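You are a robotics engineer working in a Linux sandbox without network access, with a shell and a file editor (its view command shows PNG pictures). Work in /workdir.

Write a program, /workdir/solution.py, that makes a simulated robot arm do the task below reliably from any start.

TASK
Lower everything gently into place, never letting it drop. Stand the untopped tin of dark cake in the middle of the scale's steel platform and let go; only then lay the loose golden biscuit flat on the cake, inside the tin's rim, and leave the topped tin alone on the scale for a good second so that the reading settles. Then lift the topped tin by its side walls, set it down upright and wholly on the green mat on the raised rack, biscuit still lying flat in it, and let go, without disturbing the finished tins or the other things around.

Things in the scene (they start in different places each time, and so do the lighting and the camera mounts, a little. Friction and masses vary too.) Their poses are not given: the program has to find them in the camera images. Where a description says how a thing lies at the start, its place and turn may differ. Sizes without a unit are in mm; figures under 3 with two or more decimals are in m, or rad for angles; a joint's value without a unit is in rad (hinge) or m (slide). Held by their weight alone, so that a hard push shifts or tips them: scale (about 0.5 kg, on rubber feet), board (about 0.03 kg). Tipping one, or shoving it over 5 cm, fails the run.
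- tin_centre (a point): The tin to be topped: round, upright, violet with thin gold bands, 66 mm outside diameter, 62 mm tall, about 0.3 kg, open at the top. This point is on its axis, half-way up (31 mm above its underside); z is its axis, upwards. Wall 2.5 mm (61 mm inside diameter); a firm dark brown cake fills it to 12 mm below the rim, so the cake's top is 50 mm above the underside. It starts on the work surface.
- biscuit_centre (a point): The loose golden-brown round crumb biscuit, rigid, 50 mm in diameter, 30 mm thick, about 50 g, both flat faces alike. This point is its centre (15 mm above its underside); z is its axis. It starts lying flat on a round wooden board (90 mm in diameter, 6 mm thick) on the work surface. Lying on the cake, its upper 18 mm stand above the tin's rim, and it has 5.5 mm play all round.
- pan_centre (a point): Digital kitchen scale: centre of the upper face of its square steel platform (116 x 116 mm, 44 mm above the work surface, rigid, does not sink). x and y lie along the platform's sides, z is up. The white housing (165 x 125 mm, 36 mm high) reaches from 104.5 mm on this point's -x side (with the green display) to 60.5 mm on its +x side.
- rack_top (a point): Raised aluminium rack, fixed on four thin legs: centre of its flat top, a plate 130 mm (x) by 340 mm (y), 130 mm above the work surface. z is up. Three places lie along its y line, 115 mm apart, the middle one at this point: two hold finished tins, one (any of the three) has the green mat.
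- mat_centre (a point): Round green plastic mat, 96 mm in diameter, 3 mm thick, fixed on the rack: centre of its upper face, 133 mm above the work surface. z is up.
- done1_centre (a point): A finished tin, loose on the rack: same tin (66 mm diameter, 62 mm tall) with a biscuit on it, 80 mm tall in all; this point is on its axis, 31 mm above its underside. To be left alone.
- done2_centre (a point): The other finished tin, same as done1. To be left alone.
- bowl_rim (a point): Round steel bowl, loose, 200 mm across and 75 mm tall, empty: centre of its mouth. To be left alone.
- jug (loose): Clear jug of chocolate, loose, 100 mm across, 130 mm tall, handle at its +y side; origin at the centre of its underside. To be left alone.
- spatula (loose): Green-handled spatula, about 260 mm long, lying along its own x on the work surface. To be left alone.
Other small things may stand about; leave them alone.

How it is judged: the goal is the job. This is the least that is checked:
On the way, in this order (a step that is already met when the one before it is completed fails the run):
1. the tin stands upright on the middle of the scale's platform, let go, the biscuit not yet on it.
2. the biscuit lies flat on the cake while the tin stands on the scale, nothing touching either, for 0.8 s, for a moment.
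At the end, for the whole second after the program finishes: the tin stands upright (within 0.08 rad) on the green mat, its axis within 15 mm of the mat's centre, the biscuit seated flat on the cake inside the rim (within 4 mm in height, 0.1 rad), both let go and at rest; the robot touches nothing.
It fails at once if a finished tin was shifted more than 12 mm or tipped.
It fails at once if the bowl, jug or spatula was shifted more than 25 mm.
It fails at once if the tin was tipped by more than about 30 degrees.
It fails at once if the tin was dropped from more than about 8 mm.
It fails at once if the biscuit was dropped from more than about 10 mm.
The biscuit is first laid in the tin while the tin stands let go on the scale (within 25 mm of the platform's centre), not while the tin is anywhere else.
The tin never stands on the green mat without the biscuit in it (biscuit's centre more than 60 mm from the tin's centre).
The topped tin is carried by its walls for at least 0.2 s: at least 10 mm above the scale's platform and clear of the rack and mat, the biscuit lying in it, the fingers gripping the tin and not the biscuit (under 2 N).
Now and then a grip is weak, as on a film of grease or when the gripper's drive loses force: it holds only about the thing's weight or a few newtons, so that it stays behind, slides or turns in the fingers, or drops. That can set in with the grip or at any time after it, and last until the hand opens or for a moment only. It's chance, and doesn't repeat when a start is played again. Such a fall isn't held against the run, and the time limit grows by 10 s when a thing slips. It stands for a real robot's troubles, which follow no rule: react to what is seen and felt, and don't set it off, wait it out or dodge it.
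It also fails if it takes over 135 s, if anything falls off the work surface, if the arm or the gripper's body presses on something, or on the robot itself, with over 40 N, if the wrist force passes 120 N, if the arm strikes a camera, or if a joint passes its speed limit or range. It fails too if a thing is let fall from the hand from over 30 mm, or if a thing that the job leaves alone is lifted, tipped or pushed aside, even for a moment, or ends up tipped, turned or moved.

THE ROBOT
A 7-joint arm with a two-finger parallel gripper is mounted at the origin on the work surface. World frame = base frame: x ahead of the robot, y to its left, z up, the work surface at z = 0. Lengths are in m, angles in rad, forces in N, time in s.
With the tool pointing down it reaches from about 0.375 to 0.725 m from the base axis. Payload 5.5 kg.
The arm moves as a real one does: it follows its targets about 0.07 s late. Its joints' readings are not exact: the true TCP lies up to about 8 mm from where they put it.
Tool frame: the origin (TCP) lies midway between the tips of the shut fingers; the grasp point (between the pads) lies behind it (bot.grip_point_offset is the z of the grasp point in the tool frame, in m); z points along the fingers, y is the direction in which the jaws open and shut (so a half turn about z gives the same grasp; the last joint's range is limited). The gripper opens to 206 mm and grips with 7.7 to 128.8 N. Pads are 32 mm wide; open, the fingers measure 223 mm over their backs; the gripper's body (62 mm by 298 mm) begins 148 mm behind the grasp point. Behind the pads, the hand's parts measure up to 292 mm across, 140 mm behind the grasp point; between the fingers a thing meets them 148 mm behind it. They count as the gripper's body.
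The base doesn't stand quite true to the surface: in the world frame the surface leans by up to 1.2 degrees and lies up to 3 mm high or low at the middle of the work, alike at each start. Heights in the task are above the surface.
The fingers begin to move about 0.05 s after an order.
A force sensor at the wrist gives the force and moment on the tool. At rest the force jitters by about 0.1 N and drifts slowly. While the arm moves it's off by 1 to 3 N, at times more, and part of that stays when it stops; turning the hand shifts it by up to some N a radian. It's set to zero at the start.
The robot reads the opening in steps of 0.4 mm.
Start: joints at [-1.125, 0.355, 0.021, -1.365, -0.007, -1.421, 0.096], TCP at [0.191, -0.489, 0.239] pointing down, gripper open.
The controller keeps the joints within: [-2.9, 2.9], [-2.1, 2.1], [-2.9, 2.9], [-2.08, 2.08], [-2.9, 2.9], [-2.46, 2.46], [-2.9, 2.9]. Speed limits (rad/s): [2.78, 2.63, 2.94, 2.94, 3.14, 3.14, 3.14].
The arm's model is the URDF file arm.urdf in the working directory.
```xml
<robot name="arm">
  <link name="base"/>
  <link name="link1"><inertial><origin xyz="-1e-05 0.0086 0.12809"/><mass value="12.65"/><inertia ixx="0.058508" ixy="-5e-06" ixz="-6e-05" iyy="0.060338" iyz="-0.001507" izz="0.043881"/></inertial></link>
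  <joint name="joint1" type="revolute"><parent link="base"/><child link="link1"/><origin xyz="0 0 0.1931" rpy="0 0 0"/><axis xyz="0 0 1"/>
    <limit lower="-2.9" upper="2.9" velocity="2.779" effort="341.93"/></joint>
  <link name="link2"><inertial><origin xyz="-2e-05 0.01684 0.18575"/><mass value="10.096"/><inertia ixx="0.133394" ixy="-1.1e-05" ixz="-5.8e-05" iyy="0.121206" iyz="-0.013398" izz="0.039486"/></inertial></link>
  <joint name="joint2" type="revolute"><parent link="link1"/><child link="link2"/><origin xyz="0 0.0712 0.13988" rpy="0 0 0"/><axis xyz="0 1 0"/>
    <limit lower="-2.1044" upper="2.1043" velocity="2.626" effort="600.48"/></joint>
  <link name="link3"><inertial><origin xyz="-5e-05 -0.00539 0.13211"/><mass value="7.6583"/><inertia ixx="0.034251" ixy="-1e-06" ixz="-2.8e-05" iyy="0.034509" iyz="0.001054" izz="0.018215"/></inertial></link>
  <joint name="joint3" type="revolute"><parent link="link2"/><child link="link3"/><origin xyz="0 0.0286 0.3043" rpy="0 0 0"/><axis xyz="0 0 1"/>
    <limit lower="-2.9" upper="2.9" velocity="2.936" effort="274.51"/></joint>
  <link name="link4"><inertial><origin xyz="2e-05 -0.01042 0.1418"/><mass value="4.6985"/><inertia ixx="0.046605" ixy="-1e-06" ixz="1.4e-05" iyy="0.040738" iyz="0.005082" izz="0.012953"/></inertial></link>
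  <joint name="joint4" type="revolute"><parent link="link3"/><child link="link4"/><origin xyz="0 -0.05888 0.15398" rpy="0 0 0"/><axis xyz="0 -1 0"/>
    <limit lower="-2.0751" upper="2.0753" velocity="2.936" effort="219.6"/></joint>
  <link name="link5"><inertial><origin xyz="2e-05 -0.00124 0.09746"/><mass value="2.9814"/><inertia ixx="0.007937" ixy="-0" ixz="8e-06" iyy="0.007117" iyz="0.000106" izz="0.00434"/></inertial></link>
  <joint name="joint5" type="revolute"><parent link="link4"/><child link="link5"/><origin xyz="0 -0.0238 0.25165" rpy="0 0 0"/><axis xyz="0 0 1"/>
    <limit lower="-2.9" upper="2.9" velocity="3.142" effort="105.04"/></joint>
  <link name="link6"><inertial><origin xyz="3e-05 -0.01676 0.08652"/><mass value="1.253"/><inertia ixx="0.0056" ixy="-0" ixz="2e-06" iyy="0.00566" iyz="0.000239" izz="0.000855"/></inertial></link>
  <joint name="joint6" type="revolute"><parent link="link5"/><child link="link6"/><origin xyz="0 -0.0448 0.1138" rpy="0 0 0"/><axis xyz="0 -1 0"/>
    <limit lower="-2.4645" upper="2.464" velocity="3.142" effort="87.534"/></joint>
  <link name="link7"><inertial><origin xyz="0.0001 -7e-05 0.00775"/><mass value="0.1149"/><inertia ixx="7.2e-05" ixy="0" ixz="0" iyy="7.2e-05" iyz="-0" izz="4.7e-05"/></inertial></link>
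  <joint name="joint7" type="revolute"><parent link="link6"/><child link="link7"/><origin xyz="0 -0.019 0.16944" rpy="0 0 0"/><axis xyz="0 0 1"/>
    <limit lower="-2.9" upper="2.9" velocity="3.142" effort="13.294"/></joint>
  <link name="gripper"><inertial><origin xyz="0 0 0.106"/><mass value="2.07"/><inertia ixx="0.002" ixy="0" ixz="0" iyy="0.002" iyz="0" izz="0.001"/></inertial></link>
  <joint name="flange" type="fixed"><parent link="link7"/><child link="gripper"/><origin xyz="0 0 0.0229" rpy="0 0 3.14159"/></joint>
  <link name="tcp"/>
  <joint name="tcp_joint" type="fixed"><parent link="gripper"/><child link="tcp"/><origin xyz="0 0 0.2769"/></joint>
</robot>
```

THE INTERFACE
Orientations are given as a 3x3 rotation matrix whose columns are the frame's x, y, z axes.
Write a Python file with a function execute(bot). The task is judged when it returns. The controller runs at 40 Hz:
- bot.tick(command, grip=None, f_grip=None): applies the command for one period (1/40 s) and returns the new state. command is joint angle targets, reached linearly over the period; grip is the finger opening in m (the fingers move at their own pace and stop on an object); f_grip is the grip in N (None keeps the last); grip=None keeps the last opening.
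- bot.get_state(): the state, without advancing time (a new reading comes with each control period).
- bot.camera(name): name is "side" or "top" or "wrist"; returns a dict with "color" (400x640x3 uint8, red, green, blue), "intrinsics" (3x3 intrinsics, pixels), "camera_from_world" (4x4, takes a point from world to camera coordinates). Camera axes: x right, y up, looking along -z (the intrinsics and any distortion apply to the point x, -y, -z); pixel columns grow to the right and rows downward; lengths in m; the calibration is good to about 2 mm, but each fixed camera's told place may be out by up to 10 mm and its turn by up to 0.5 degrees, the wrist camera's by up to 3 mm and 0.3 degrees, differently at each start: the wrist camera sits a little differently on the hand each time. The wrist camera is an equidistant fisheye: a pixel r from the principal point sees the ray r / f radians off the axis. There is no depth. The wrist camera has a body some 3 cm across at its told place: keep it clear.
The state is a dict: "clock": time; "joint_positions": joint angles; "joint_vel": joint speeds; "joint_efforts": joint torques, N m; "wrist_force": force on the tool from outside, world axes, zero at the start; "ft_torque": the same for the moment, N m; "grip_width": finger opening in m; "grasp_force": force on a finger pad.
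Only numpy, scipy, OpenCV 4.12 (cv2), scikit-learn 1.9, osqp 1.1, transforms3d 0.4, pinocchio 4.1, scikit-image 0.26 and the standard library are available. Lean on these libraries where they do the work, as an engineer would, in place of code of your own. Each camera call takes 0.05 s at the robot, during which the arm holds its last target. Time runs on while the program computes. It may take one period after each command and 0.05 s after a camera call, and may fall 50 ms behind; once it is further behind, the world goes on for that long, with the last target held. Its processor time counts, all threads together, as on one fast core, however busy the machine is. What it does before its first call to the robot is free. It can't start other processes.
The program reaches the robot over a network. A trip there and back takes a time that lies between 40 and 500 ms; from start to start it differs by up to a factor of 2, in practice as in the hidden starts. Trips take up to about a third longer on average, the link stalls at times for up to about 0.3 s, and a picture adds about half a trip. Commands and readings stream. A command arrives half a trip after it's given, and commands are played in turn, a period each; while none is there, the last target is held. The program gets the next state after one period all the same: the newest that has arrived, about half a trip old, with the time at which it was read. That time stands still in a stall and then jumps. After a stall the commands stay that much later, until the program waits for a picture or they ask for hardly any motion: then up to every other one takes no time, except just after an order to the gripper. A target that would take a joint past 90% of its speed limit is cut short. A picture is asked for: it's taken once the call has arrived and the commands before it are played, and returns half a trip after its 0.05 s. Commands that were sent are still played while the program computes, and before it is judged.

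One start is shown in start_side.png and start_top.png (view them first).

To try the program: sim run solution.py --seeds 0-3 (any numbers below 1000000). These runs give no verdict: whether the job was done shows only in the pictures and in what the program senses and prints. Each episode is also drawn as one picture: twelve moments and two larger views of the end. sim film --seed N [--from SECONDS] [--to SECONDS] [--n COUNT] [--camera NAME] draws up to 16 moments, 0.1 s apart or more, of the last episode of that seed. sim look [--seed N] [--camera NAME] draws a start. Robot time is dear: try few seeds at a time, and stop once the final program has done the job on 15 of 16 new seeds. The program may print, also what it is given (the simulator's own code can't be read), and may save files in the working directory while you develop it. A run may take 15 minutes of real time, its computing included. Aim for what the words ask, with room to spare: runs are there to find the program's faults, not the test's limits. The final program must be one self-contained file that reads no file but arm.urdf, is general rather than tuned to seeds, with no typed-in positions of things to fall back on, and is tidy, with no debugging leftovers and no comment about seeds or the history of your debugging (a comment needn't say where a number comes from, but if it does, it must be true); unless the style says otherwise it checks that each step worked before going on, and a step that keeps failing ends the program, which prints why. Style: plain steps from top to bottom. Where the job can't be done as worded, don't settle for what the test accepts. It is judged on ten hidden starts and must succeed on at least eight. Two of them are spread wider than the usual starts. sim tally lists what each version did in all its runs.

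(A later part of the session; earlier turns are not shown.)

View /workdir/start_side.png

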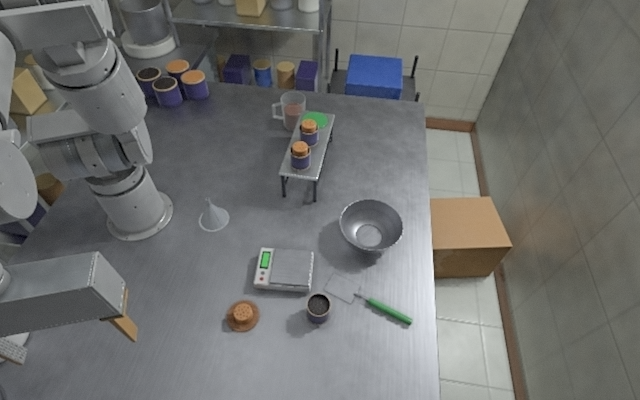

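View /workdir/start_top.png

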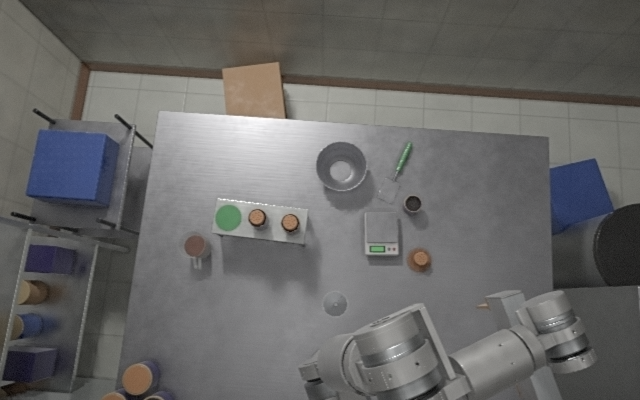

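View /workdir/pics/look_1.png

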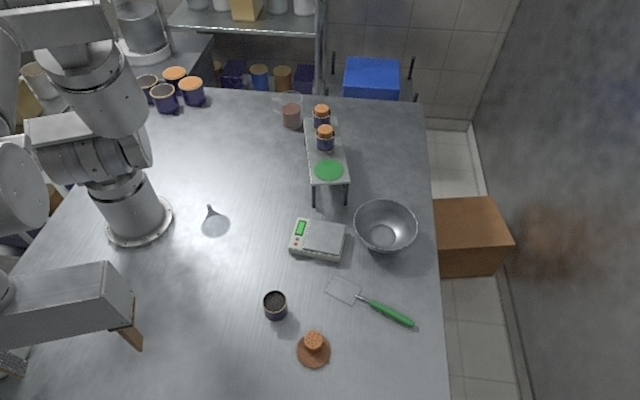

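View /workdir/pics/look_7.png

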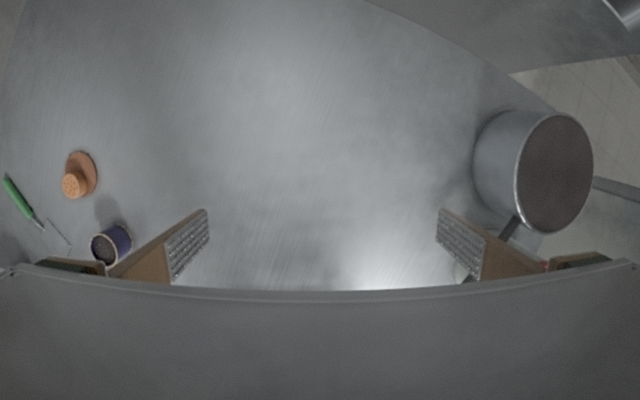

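```bash
cd /workdir; mkdir -p dev data; for s in 7 8 9 10 11 12 13; do sim look --seed $s; done
python -c "
import cv2,numpy as np
ims=[cv2.imread(f'pics/look_{i}.png') for i in [2,3,4,5,6,8,9,10,11,12,13,14]]
print(ims[0].shape)
cv2.imwrite('dev/m.png',np.vstack([np.hstack(ims[i:i+3]) for i in range(0,12,3)]))"
cat > dev/p0.py <<'E'
import numpy as np,pickle,time
def execute(bot):
    np.set_printoptions(precision=4,suppress=True)
    s=bot.get_state(); print(s); print(bot.grip_point_offset, [a for a in dir(bot) if not a.startswith('_')])
    d={}
    for n in ['side','top','wrist']:
        d[n]=bot.camera(n); print(n,{k:v for k,v in d[n].items() if k!='color'}, bot.get_state()['clock'])
    q=s['joint_positions']
    for i in range(30):
        s=bot.tick(q,grip=0.1); print(round(s['clock'],3),s['grip_width'],s['wrist_force'])
    d['s']=s
    pickle.dump(d,open('/workdir/data/p0.pkl','wb'))
E
sim run dev/p0.py --seeds 0
```

View /workdir/dev/m.png

```text
picture: /workdir/pics/look_8.png
picture: /workdir/pics/look_9.png
picture: /workdir/pics/look_10.png
picture: /workdir/pics/look_11.png
picture: /workdir/pics/look_12.png
picture: /workdir/pics/look_13.png
picture: /workdir/pics/look_14.png
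(400, 640, 3)
seed 0: ran (3.48 s)
  peaks (forces smoothed over 0.04 s; joint_speed as a share of its limit): {'wrist_N': 0.1, 'joint_speed': 0.0}
  printed:
    {'clock': 0.0, 'joint_positions': array([-1.1245,  0.3552,  0.0213, -1.3659, -0.0073, -1.4215,  0.0955]), 'joint_vel': array([-0.0012, -0.0005, -0.0009, -0.0012,  0.0004,  0.0032,  0.0002]), 'joint_efforts': array([ -1.0126, -65.1225,  -4.2662,  28.5633,  -2.2566,  -0.1557,
             0.0149]), 'wrist_force': array([0., 0., 0.]), 'ft_torque': array([-0.0017, -0.0011, -0.0026]), 'grasp_force': 0.0, 'grip_width': 0.20540799999999998}
    -0.0115 ['IKError', 'camera', 'get_state', 'grip_point_offset', 'tick']
    side {'intrinsics': array([[371.1693,   0.    , 315.0497],
           [  0.    , 371.1693, 196.9364],
           [  0.    ,   0.    ,   1.    ]]), 'camera_from_world': array([[ 0.9966,  0.0819,  0.0066, -0.5965],
           [-0.0678,  0.7744,  0.6291, -0.0859],
           [ 0.0465, -0.6274,  0.7773, -1.2263],
           [ 0.    ,  0.    ,  0.    ,  1.    ]])} 0.2667
    top {'intrinsics': array([[453.2736,   0.    , 321.8527],
           [  0.    , 453.2736, 204.5464],
           [  0.    ,   0.    ,   1.    ]]), 'camera_from_world': array([[ 0.0164, -0.9998,  0.007 ,  0.0611],
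           [ 0.9764,  0.0176,  0.2154, -0.6046],
           [-0.2155,  0.0033,  0.9765, -1.6434],
           [ 0.    ,  0.    ,  0.    ,  1.    ]])} 0.7167
    wrist {'intrinsics': array([[309.7069,   0.    , 313.5196],
           [  0.    , 309.7069, 197.6263],
           [  0.    ,   0.    ,   1.    ]]), 'camera_from_world': array([[-0.9317, -0.3632, -0.0005,  0.0114],
           [ 0.3549, -0.9103, -0.2132, -0.4853],
           [ 0.077 , -0.1988,  0.977 , -0.6129],
           [ 0.    ,  0.    ,  0.    ,  1.    ]])} 1.1917
    1.217 0.20540799999999998 [ 0.0234  0.0353 -0.0286]
    1.242 0.20540799999999998 [-0.0337  0.0399  0.0002]
    1.258 0.20540799999999998 [ 0.0765 -0.0024  0.0062]
    1.267 0.20540799999999998 [ 0.1171  0.0724 -0.1516]
    1.292 0.20540799999999998 [ 0.0692 -0.089  -0.0462]
    1.317 0.20540799999999998 [ 0.0022 -0.0385 -0.0785]
    1.333 0.20540799999999998 [-0.0188  0.0378 -0.0702]
    1.358 0.20540799999999998 [-0.0074 -0.0504 -0.042 ]
    1.383 0.20540799999999998 [-0.0385 -0.0534  0.0242]
    1.408 0.20540799999999998 [0.2027 0.048  0.0089]
    1.45 0.20540799999999998 [-0.0078  0.      0.0672]
    1.475 0.20540799999999998 [-0.0219 -0.047  -0.0626]
    1.492 0.20540799999999998 [-0.0483 -0.0579 -0.1485]
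    1.508 0.20384 [ 0.0862  0.043  -0.2133]
    1.533 0.19992 [-0.0355  0.0176 -0.0525]
    1.558 0.195216 [-0.0912 -0.0763 -0.2539]
    1.617 0.181888 [-0.0702 -0.1324 -0.1165]
    1.642 0.175616 [ 0.058  -0.1265 -0.0105]
    1.65 0.173656 [-0.018   0.1409 -0.0277]
    1.658 0.171696 [ 0.0569 -0.0113  0.037 ]
    1.683 0.165424 [-0.0736  0.1253 -0.077 ]
    1.708 0.159152 [ 0.027   0.0076 -0.0082]
    1.733 0.15248799999999998 [-0.0892 -0.0203 -0.1329]
    1.75 0.148568 [ 0.1975  0.0186 -0.145 ]
    1.775 0.141904 [-0.0137  0.1595  0.0883]
    1.8 0.135632 [ 0.0441 -0.0118 -0.052 ]
    1.85 0.122696 [ 0.084   0.2096 -0.0898]
    1.875 0.116424 [-0.1353  0.0221  0.0371]
    1.917 0.107016 [ 0.0852 -0.0781  0.0712]
    1.942 0.104272 [ 0.0977  0.0399 -0.0879]
seed 0 drawn, picture: /workdir/pics/film_1_0.png
1 run
```

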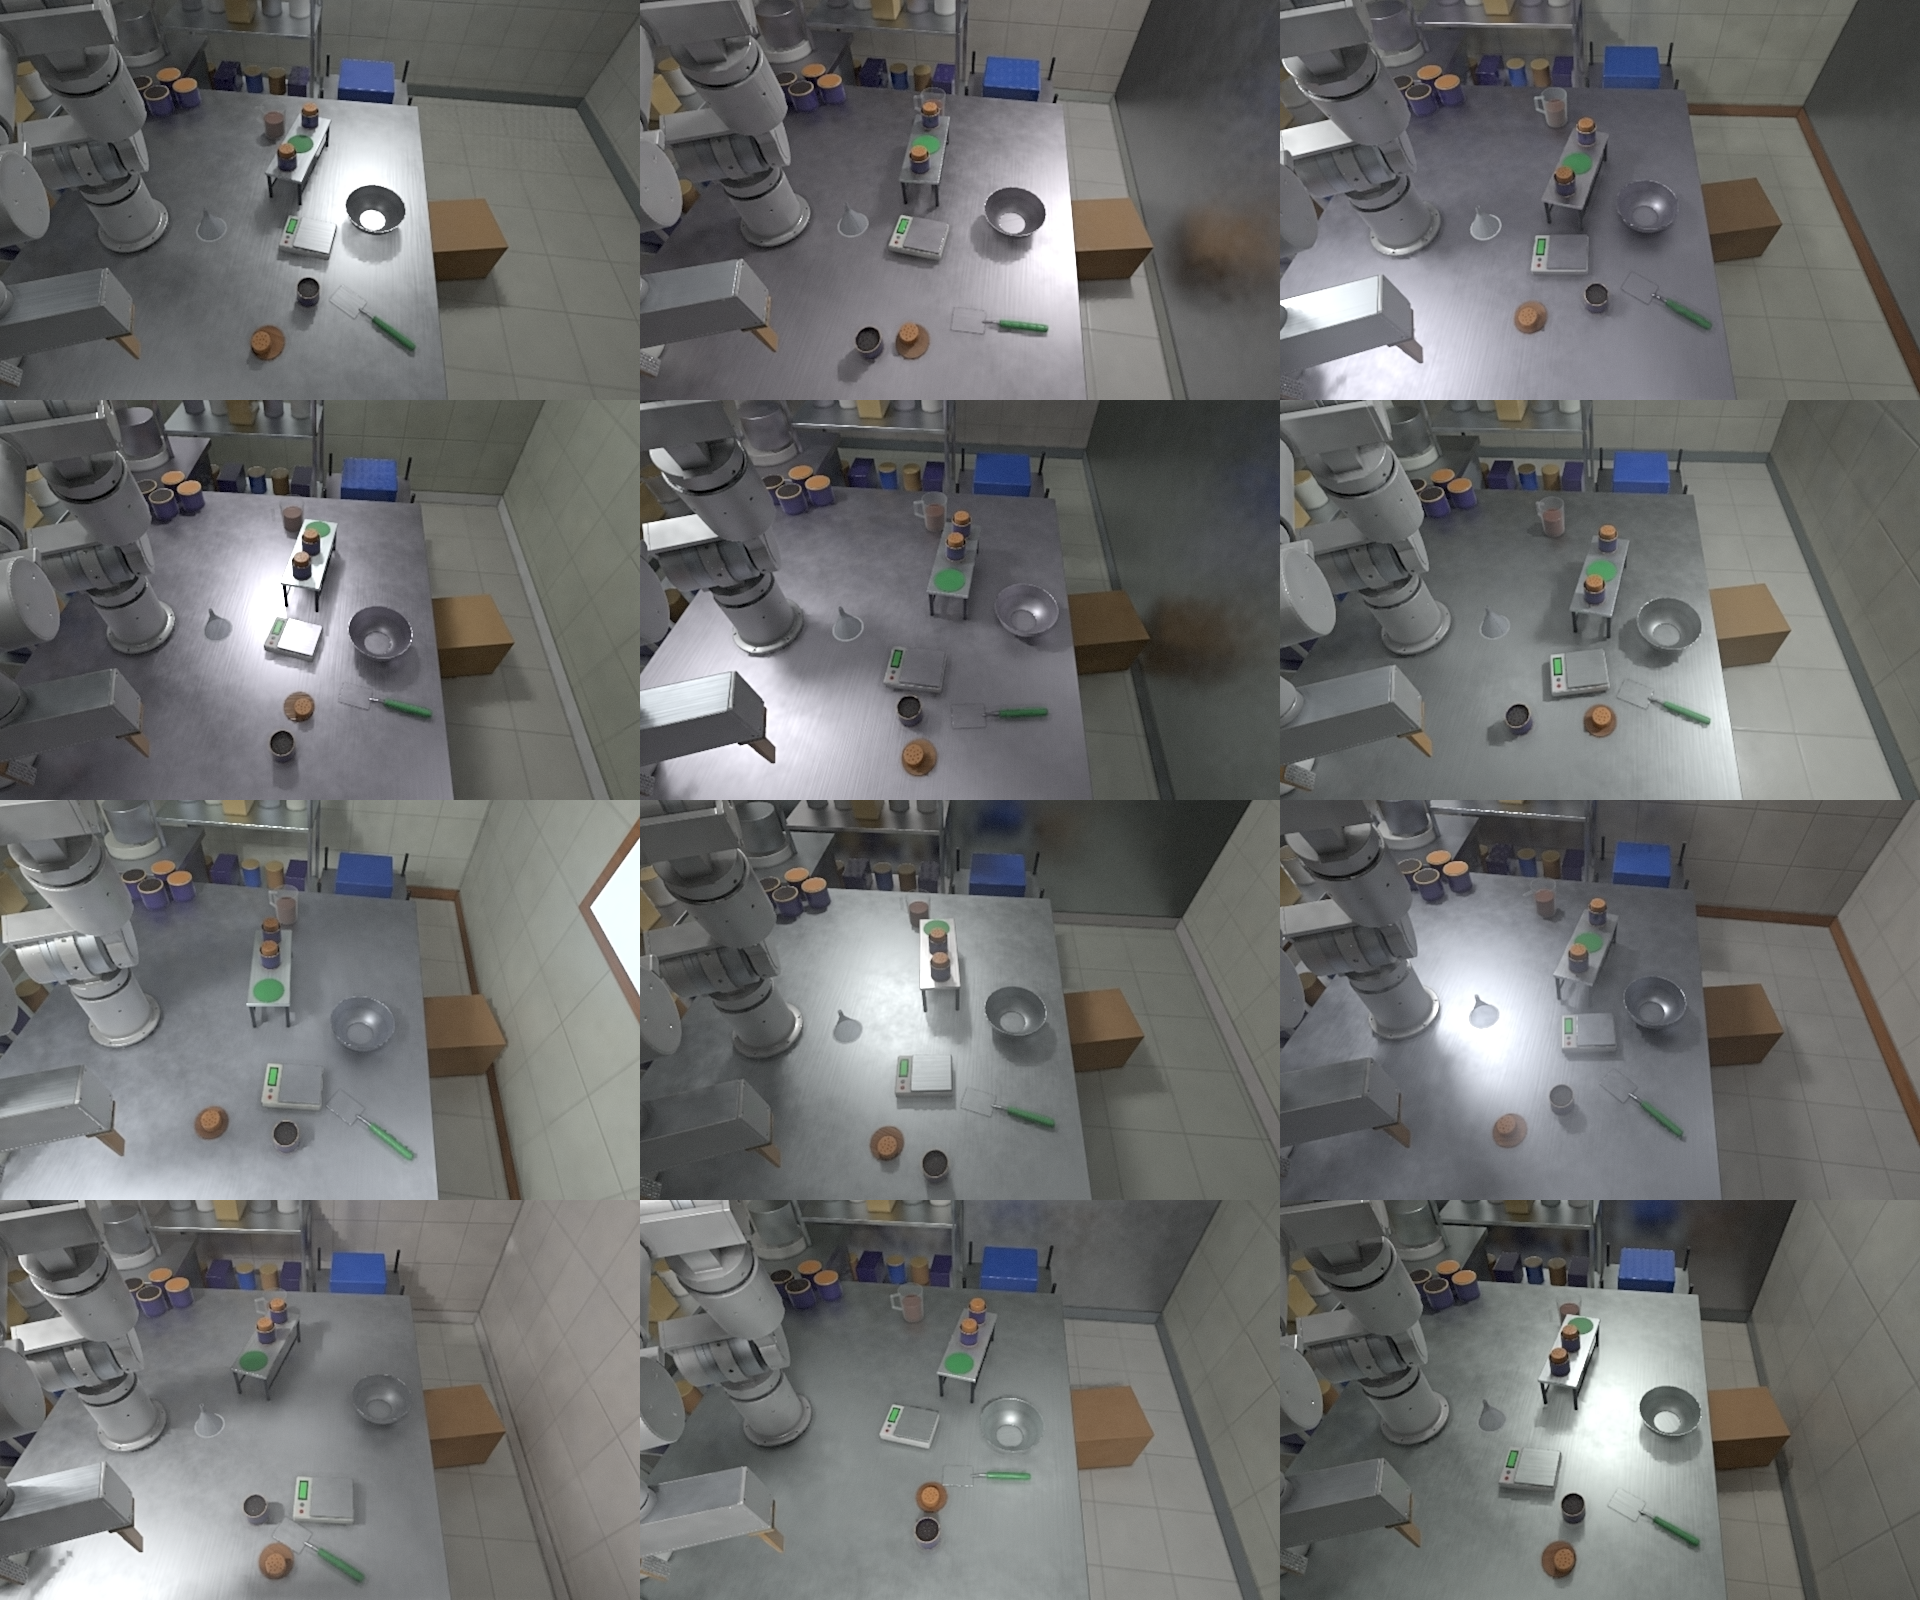

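```bash
cd /workdir; cat > dev/k.py <<'E'
import numpy as np,pickle,pinocchio as pin,cv2
np.set_printoptions(precision=4,suppress=True)
d=pickle.load(open('data/p0.pkl','rb'))
m=pin.buildModelFromUrdf('arm.urdf');da=m.createData();f=m.getFrameId('tcp')
pin.framesForwardKinematics(m,da,d['s']['joint_positions']);T=da.oMf[f].homogeneous;print(T)
print(np.linalg.inv(T)@np.linalg.inv(d['wrist']['camera_from_world']))
for n in['side','top']:print(np.linalg.inv(d[n]['camera_from_world'])[:3,3])
for i in range(1,8):print(da.oMi[i].translation)
c=d['top'];W=np.linalg.inv(c['camera_from_world']);K=c['intrinsics']
for n,u,v,z in[('mat',228,217,.133),('tin',413,204,.06),('bis',421,259,.036),('pan',381,227,.044),('disp',377,249,.036),('bowl',342,166,.075),('fun',335,303,0),('corner',160,112,0),('corner',548,137,0),('decoy',137,378,.08)]:
    r=W[:3,:3]@np.array([(u-K[0,2])/K[0,0],-(v-K[1,2])/K[1,1],-1]);print(n,W[:3,3]+r*(z-W[2,3])/r[2])
E
python dev/k.py; for s in 1 2 3 4 5 6 7 8 9 10 11 12; do sim look --seed $s --camera top; done | tail -1
python -c "
import cv2,numpy as np
ims=[cv2.imread(f'pics/look_{i}.png')[110:330,150:510] for i in range(15,27)]
cv2.imwrite('dev/m.png',cv2.resize(np.vstack([np.hstack(ims[i:i+3]) for i in range(0,12,3)]),None,fx=1.8,fy=1.8,interpolation=cv2.INTER_CUBIC))"
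```

View /workdir/dev/m.png

View /workdir/pics/film_1_0.png

```text
[[ 0.3633 -0.9317 -0.0003  0.1907]
 [-0.9317 -0.3633  0.0009 -0.4888]
 [-0.0009 -0.0001 -1.      0.2381]
 [ 0.      0.      0.      1.    ]]
[[-0.0002  0.9772  0.2123  0.0799]
 [ 1.      0.0001  0.0005 -0.011 ]
 [ 0.0005  0.2123 -0.9772 -0.2574]
 [ 0.      0.      0.      1.    ]]
[ 0.6456 -0.654   1.0112]
[0.2352 0.0772 1.7346]
[0.     0.     0.1931]
[0.0642 0.0307 0.333 ]
[ 0.1357 -0.0524  0.6183]
[ 0.1062 -0.1272  0.7622]
[ 0.1971 -0.36    0.7244]
[ 0.2078 -0.4806  0.7073]
[ 0.1907 -0.489   0.5379]
mat [0.5368 0.408  0.133 ]
tin [ 0.6131 -0.2739  0.06  ]
bis [ 0.408  -0.3032  0.036 ]
pan [ 0.5254 -0.1537  0.044 ]
disp [ 0.4427 -0.1387  0.036 ]
bowl [ 0.7537 -0.003   0.075 ]
fun [0.2418 0.0159 0.    ]
corner [0.9939 0.7399 0.    ]
corner [ 0.9158 -0.8438  0.    ]
decoy [-0.0216  0.6969  0.08  ]
picture: /workdir/pics/look_26.png
```

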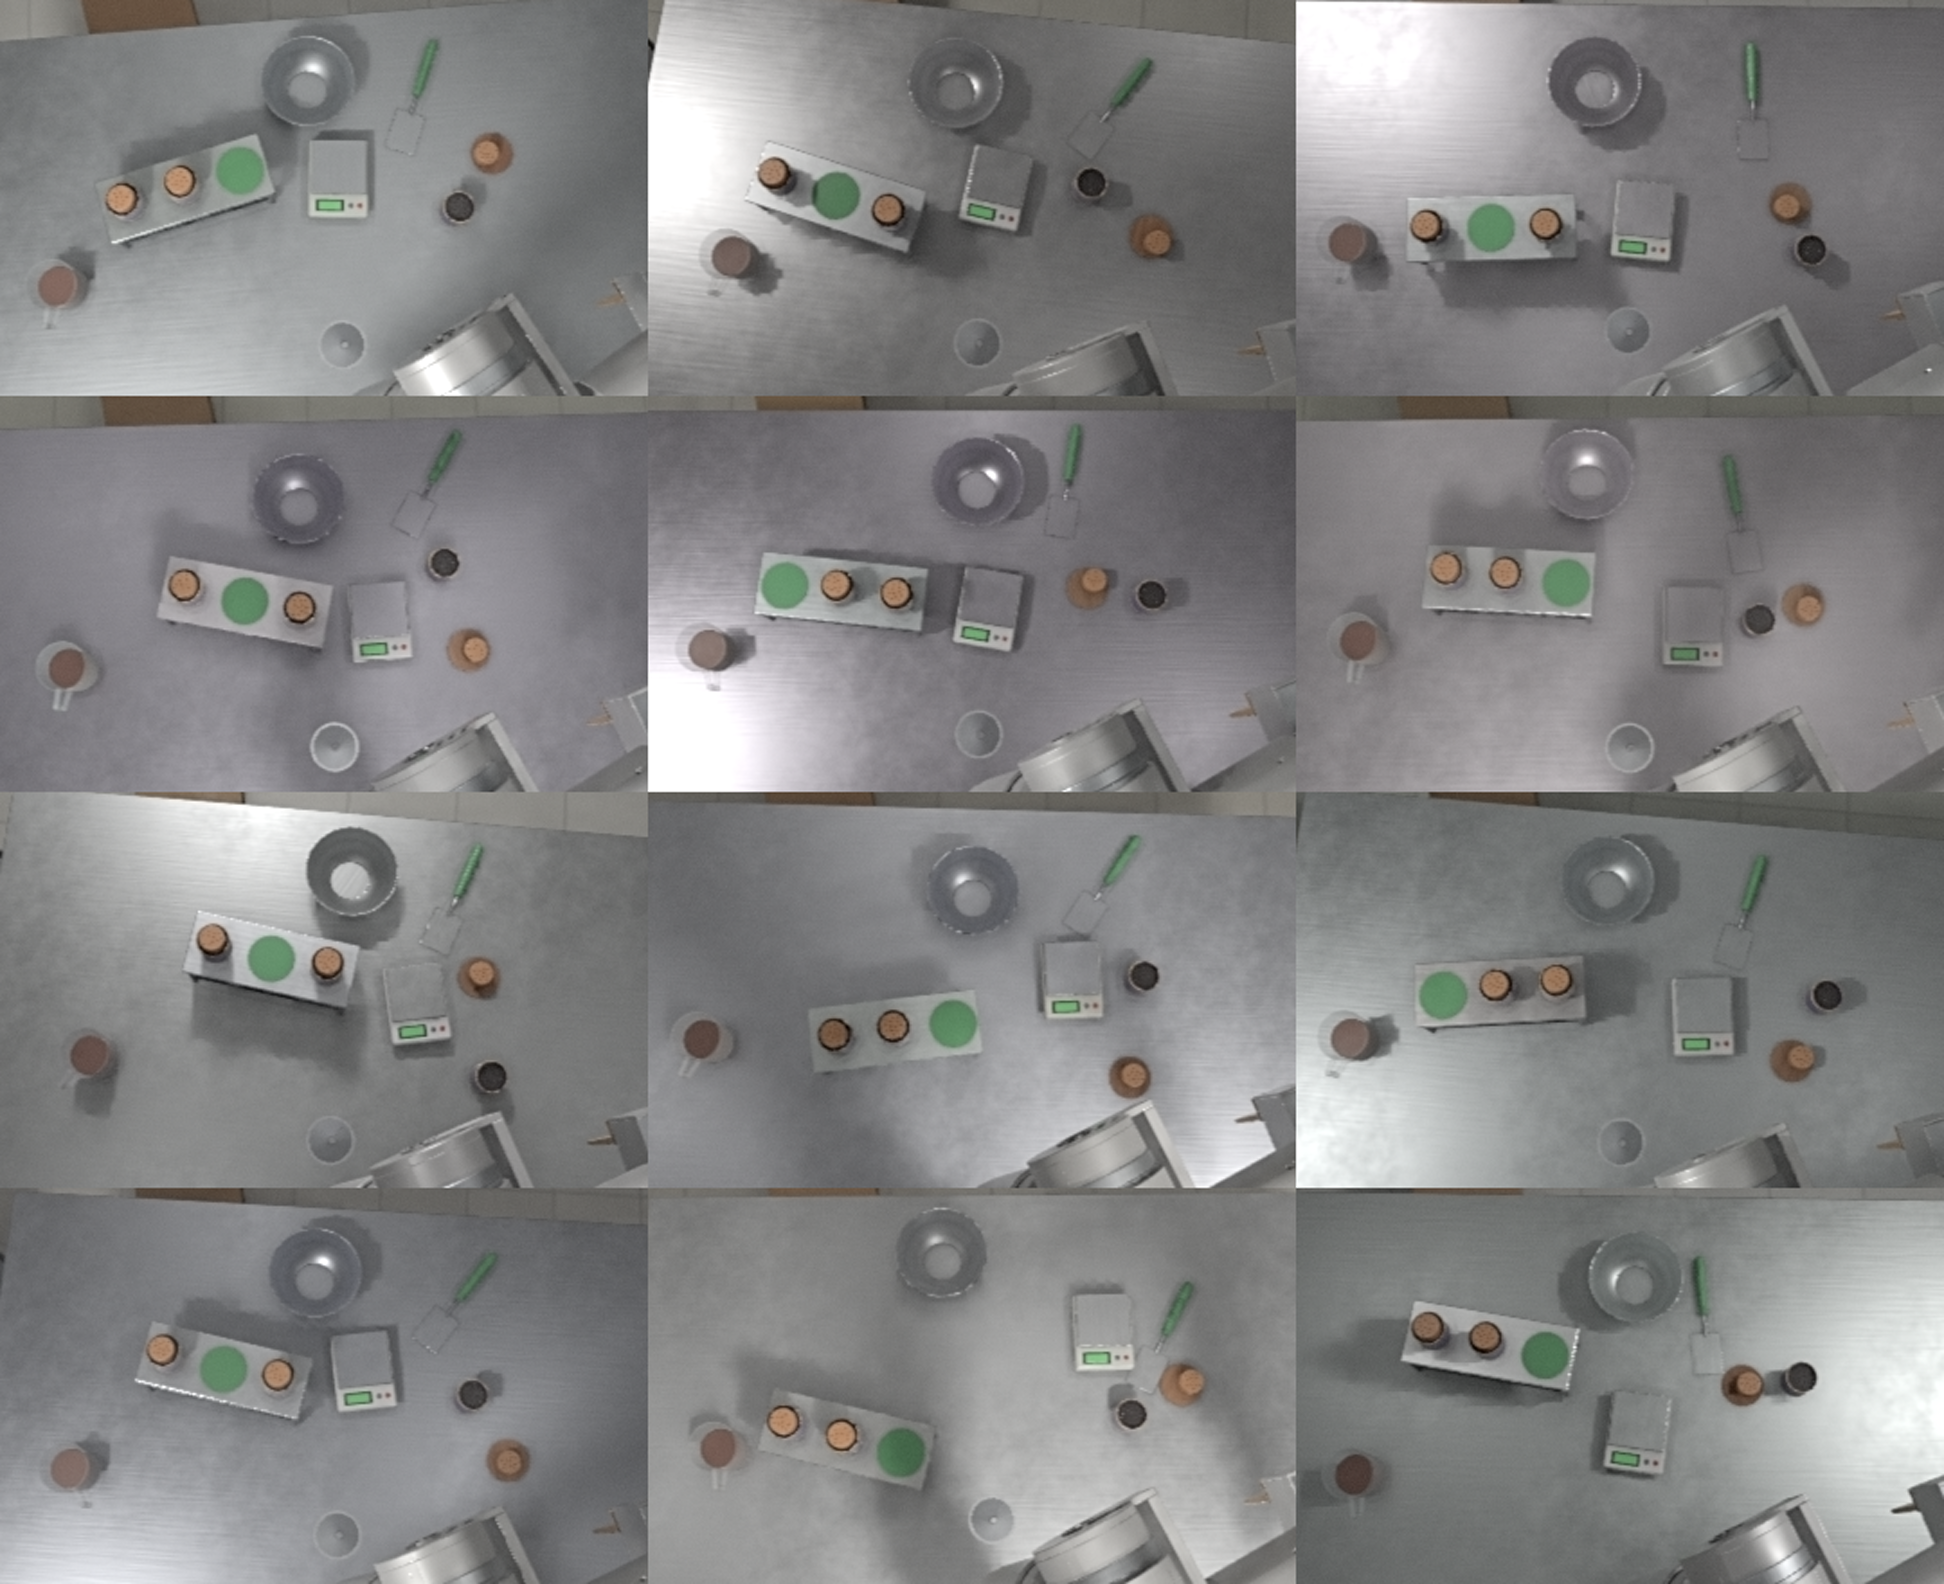

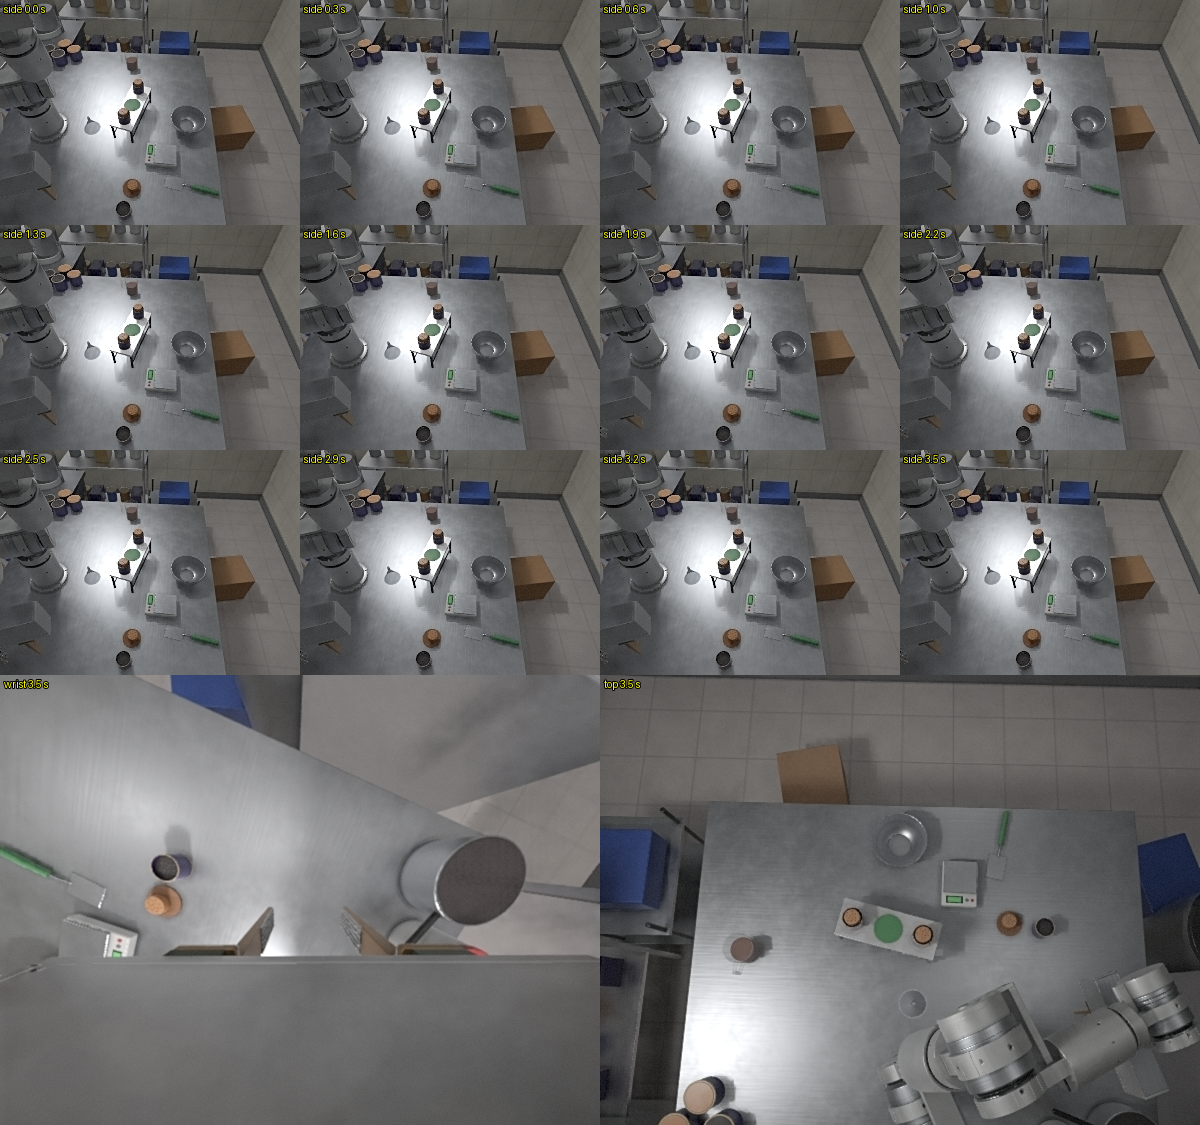

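```bash
cd /workdir; cat > dev/lib.py <<'E'
import numpy as np,pinocchio as pin,cv2,pickle
np.set_printoptions(precision=4,suppress=True,linewidth=200)
M=pin.buildModelFromUrdf('/workdir/arm.urdf');D=M.createData();F=M.getFrameId('tcp')
LIM=np.array([2.9,2.1,2.9,2.08,2.9,2.46,2.9])
Q0=np.array([-1.125, 0.355, 0.021, -1.365, -0.007, -1.421, 0.096])
def fk(q):
    pin.framesForwardKinematics(M,D,q);return D.oMf[F].homogeneous.copy()
def down(y):
    c,s=np.cos(y),np.sin(y);return np.array([[c,s,0],[s,-c,0],[0,0,-1.]])
def ik(p,y,q):
    q=q.copy();R=down(y);fr=[0,1,3,4,5,6]
    for i in range(60):
        T=fk(q);e=np.r_[p-T[:3,3],pin.log3(R@T[:3,:3].T)]
        if abs(e).max()<1e-6:return q
        J=pin.computeFrameJacobian(M,D,q,F,pin.LOCAL_WORLD_ALIGNED)[:,fr]
        dq=J.T@np.linalg.solve(J@J.T+1e-6*np.eye(6),e);q[fr]+=dq*min(1,.3/abs(dq).max());q=np.clip(q,-LIM+.02,LIM-.02)
E
cat > dev/k2.py <<'E'
from lib import *
for z in [.02,.1,.2,.25,.3,.35]:
    ok=[]
    for r in np.arange(.25,.9,.01):
        q=Q0.copy();q[0]=0
        q=ik(np.array([r,0,z]),0,q)
        if q is not None:ok.append(r)
    print(z,min(ok),max(ok))
for r in(.4,.55,.7):
  q=Q0.copy();q[0]=0;q=ik(np.array([r,0,.25]),0.5,q);fk(q);print(q,[D.oMi[i].translation[2].round(2) for i in range(1,8)])
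E
python dev/k2.py
cat > dev/p1.py <<'E'
exec(open('/workdir/dev/lib.py').read())
def onplane(c,u,v,z):
    W=np.linalg.inv(c['camera_from_world']);K=c['intrinsics']
    r=W[:3,:3]@np.array([(u-K[0,2])/K[0,0],-(v-K[1,2])/K[1,1],-1]);return W[:3,3]+r*(z-W[2,3])/r[2]
def blobs(c,mask,z):
    n,l,st,ce=cv2.connectedComponentsWithStats(mask.astype(np.uint8))
    o=[(st[i,4],onplane(c,*ce[i],z),st[i,2:4]) for i in range(1,n) if st[i,4]>15]
    return sorted([b for b in o if .3<b[1][0]<.8 and abs(b[1][1])<.6],key=lambda b:-b[0])
def execute(bot):
    log=[];S={'q':bot.get_state()['joint_positions']}
    T=fk(S['q']);S['p']=T[:3,3];S['y']=np.arctan2(T[1,0],T[0,0])
    def snap(n,tag):
        c=bot.camera(n);s=bot.tick(S['q']);log.append((tag,n,c,s,S['q']));return c
    def go(p,y):
        p=np.array(p);n=int(40*max(.5,np.linalg.norm(p-S['p'])/.25,abs(y-S['y'])/1.2))
        for t in np.arange(1,n+1)/n:
            s=t**3*(10-15*t+6*t*t);S['q']=ik(S['p']+s*(p-S['p']),S['y']+s*(y-S['y']),S['q']);bot.tick(S['q'])
        S['p'],S['y']=p,y
        for i in range(8):bot.tick(S['q'])
    c=snap('top','top');snap('side','side')
    im=c['color'].astype(float);r,g,b=im.transpose(2,0,1)
    G=blobs(c,g>1.25*np.maximum(r,b),.133);mat=G[0][1]
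    G=[x for x in blobs(c,g>1.25*np.maximum(r,b),.036) if x[1][0]<.65 and x[1][1]<.1 and x[0]<150];disp=min(G,key=lambda x:x[1][0])[1]
    bis=[x for x in blobs(c,r>1.4*b,.02) if x[1][1]<-.1][0][1]
    k=cv2.morphologyEx((im.max(2)<.6*cv2.medianBlur(c['color'],41).max(2)).astype(np.uint8),cv2.MORPH_OPEN,np.ones((7,7)))
    tin=[x for x in blobs(c,k,.055) if x[1][1]<-.15][0][1]
    pan=disp+[.08,-.015,0]
    print(mat,pan,bis,tin)
    for tag,p,z in[('tin',tin,.12),('bis',bis,.10),('pan',pan,.16)]:
        go([*p[:2],max(z,S['p'][2])],0);go([*p[:2],z],0);snap('wrist',tag)
        go([p[0]-.08,p[1]-.06,z],0);snap('wrist',tag)
        if tag=='tin':
            for y in(-np.pi/2,-np.pi*.95):
                go([*p[:2],z],y);snap('wrist',tag)
    go([*S['p'][:2],.26],0);go([*mat[:2],.26],np.pi/2);snap('wrist','mat')
    import glob
    pickle.dump(log,open('/workdir/data/s_%d.pkl'%int(abs(c['camera_from_world'][0,3])*1e6),'wb'))
E
sim run dev/p1.py --seeds 0,10,11; ls data
```

```text
0.02 0.41000000000000014 0.8100000000000005
0.1 0.3700000000000001 0.7900000000000005
0.2 0.28 0.7500000000000004
0.25 0.25 0.7200000000000004
0.3 0.25 0.7000000000000004
0.35 0.25 0.6600000000000004
[ 0.0977  0.0797  0.021  -1.685  -0.0017 -1.3769 -0.381 ] [np.float64(0.19), np.float64(0.33), np.float64(0.64), np.float64(0.79), np.float64(0.74), np.float64(0.72), np.float64(0.55)]
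[ 0.0716  0.4081  0.021  -1.255  -0.0084 -1.4785 -0.4083] [np.float64(0.19), np.float64(0.33), np.float64(0.61), np.float64(0.75), np.float64(0.73), np.float64(0.72), np.float64(0.55)]
[ 0.0613  0.8374  0.021  -0.5106 -0.016  -1.7937 -0.4281] [np.float64(0.19), np.float64(0.33), np.float64(0.54), np.float64(0.64), np.float64(0.69), np.float64(0.72), np.float64(0.55)]
seed 0: ran (21.72 s)
  peaks (forces smoothed over 0.04 s; joint_speed as a share of its limit): {'wrist_N': 6.14, 'joint_speed': 0.78}
  printed:
    [0.4916 0.1082 0.133 ] [ 0.6953 -0.1366  0.036 ] [ 0.5364 -0.317   0.02  ] [ 0.5188 -0.4321  0.055 ]
seed 10: ran (24.32 s)
  peaks (forces smoothed over 0.04 s; joint_speed as a share of its limit): {'wrist_N': 6.94, 'joint_speed': 0.78}
  printed:
    [0.5575 0.2749 0.133 ] [ 0.6114 -0.0162  0.036 ] [ 0.4193 -0.3208  0.02  ] [ 0.5498 -0.2386  0.055 ]
seed 11: ran (25.65 s)
  peaks (forces smoothed over 0.04 s; joint_speed as a share of its limit): {'wrist_N': 6.91, 'joint_speed': 0.8}
  printed:
    [0.37   0.2038 0.133 ] [ 0.6608 -0.2204  0.036 ] [ 0.5239 -0.3881  0.02  ] [ 0.4544 -0.2753  0.055 ]
seed 0 drawn, picture: /workdir/pics/film_4_0.png
seed 10 drawn, picture: /workdir/pics/film_4_10.png
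seed 11 drawn, picture: /workdir/pics/film_4_11.png
3 run
p0.pkl
s_61084.pkl
s_69788.pkl
s_92836.pkl
```

```bash
cd /workdir; cat > dev/v.py <<'E'
from lib import *
import glob
rows=[]
for f in sorted(glob.glob('data/s_*')):
    L=pickle.load(open(f,'rb'));ims=[]
    print(f)
    for tag,n,c,s,q in L:
        if n=='wrist':
            T=np.linalg.inv(fk(s['joint_positions']))@np.linalg.inv(c['camera_from_world'])
            print(tag,T[:3,3],T[:3,2],(fk(q)-fk(s['joint_positions']))[:3,3],s['wrist_force'],s['clock'])
            ims.append(c['color'][:320,110:530,::-1])
    rows.append(np.vstack([ims[i] for i in(0,1,2,4,6,8)]))
    print(c['intrinsics'].ravel())
cv2.imwrite('dev/m.png',np.hstack(rows))
E
python dev/v.py
```

View /workdir/dev/m.png

```text
data/s_61084.pkl
tin [ 0.0791 -0.0122 -0.2557] [ 0.2164  0.0035 -0.9763] [-0.0025  0.0017 -0.0039] [-0.92    0.0545 -0.3015] 3.5
tin [ 0.0761 -0.0067 -0.2562] [ 0.2134  0.0034 -0.977 ] [0.0004 0.0002 0.0012] [-0.7704 -0.3683  0.2047] 4.7083
tin [ 0.0799 -0.0109 -0.2591] [ 0.2103  0.0032 -0.9776] [-0.0011 -0.0007 -0.0003] [ 0.562  -0.0254  0.0053] 6.6833
tin [ 0.0795 -0.0106 -0.2574] [ 0.2123  0.0003 -0.9772] [-0.      0.0001 -0.    ] [ 0.4359 -0.7829 -0.0307] 8.5083
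bis [ 0.0797 -0.0111 -0.257 ] [ 0.213   0.0008 -0.977 ] [ 0.0012 -0.0007  0.0008] [-1.0327  0.0491 -0.1786] 12.3833
bis [ 0.0771 -0.0086 -0.2563] [ 0.2145  0.0032 -0.9767] [-0.0002 -0.     -0.0004] [-0.7988  0.1641  0.0321] 13.55
pan [ 0.08   -0.011  -0.2574] [ 0.2122  0.0006 -0.9772] [ 0.0004 -0.0001  0.0003] [-0.8778 -0.095   0.0043] 16.3333
pan [ 0.077  -0.008  -0.2599] [ 0.2124  0.0016 -0.9772] [ 0.0001  0.0019 -0.001 ] [-0.8729  0.1703 -0.8204] 17.525
mat [ 0.0817 -0.012  -0.2573] [ 0.2127  0.0009 -0.9771] [0.001  0.     0.0003] [-0.5165 -1.3472  0.1583] 20.1833
[309.7069   0.     313.5196   0.     309.7069 197.6263   0.       0.       1.    ]
data/s_69788.pkl
tin [ 0.0773 -0.0125 -0.2524] [ 0.2239  0.0042 -0.9746] [-0.0026  0.0002 -0.0008] [ 0.1351 -0.0392  0.2748] 4.1583
tin [ 0.0794 -0.0101 -0.2588] [ 0.2104 -0.0002 -0.9776] [-0.0004  0.0012 -0.001 ] [ 0.0151 -0.167  -0.2667] 5.5417
tin [ 0.0798 -0.0108 -0.2567] [ 0.2123  0.0003 -0.9772] [-0.0006 -0.0014  0.0007] [ 0.028  -0.0928  0.1735] 7.7417
tin [ 0.0797 -0.0105 -0.2573] [ 0.2126 -0.0004 -0.9771] [-0.     -0.      0.0004] [ 0.1771  0.0843 -0.151 ] 9.75
bis [ 0.0799 -0.0109 -0.2574] [ 0.2123  0.0004 -0.9772] [-0.0002  0.0005 -0.0003] [ 0.0917 -0.1247  0.0389] 13.6833
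bis [ 0.077  -0.0084 -0.2555] [ 0.2149  0.0046 -0.9766] [ 0.0006 -0.0018  0.0013] [ 0.1542 -0.0462 -0.2291] 14.9917
pan [ 0.0799 -0.011  -0.2573] [ 0.2124  0.0005 -0.9772] [0.0004 0.     0.0002] [-0.0907 -0.4092 -0.0413] 18.375
pan [ 0.0783 -0.0076 -0.2575] [ 0.215   0.0014 -0.9766] [-0.0016  0.0014 -0.0008] [ 0.3245  0.2285 -0.1973] 19.7333
mat [ 0.082  -0.0125 -0.2583] [ 0.21   -0.0008 -0.9777] [ 0.0009 -0.0002 -0.0002] [ 0.4105 -0.3129 -0.1171] 22.6667
[309.7069   0.     313.5196   0.     309.7069 197.6263   0.       0.       1.    ]
data/s_92836.pkl
tin [ 0.0815 -0.0103 -0.259 ] [ 0.2092 -0.0007 -0.9779] [-0.0003  0.0002 -0.0002] [-0.0484  0.2203  0.124 ] 4.5083
tin [ 0.078  -0.0082 -0.2574] [ 0.2123  0.0019 -0.9772] [ 0.0008 -0.     -0.0005] [ 0.4724 -0.1127  0.164 ] 5.9333
tin [ 0.0802 -0.0115 -0.2575] [ 0.2112  0.0026 -0.9774] [-0.0009 -0.0003  0.    ] [ 0.2891 -0.2189  0.1008] 8.175
tin [ 0.0797 -0.0108 -0.2574] [ 0.2123  0.0003 -0.9772] [-0.0002  0.0002  0.    ] [-0.2295  0.2538  0.4157] 10.2833
bis [ 0.0793 -0.0114 -0.2565] [ 0.2146  0.0019 -0.9767] [ 0.0008 -0.0006  0.0015] [ 0.0226 -0.1185  0.1067] 14.4333
bis [ 0.0777 -0.0084 -0.2573] [ 0.2124  0.0017 -0.9772] [-0.0005  0.0002 -0.0017] [ 0.3977 -0.1964  0.4171] 15.7917
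pan [ 0.08   -0.0111 -0.2568] [ 0.2127  0.0014 -0.9771] [0.0001 0.0001 0.0001] [0.3589 0.1211 0.0471] 18.6667
pan [ 0.0756 -0.0076 -0.2592] [ 0.2145  0.0028 -0.9767] [ 0.0001  0.0012 -0.0009] [ 0.4748  0.1332 -0.1515] 20.15
mat [ 0.0797 -0.0113 -0.2577] [ 0.2121  0.0002 -0.9772] [0.0003 0.     0.0001] [0.0791 0.292  0.1646] 23.9
[309.7069   0.     313.5196   0.     309.7069 197.6263   0.       0.       1.    ]
```

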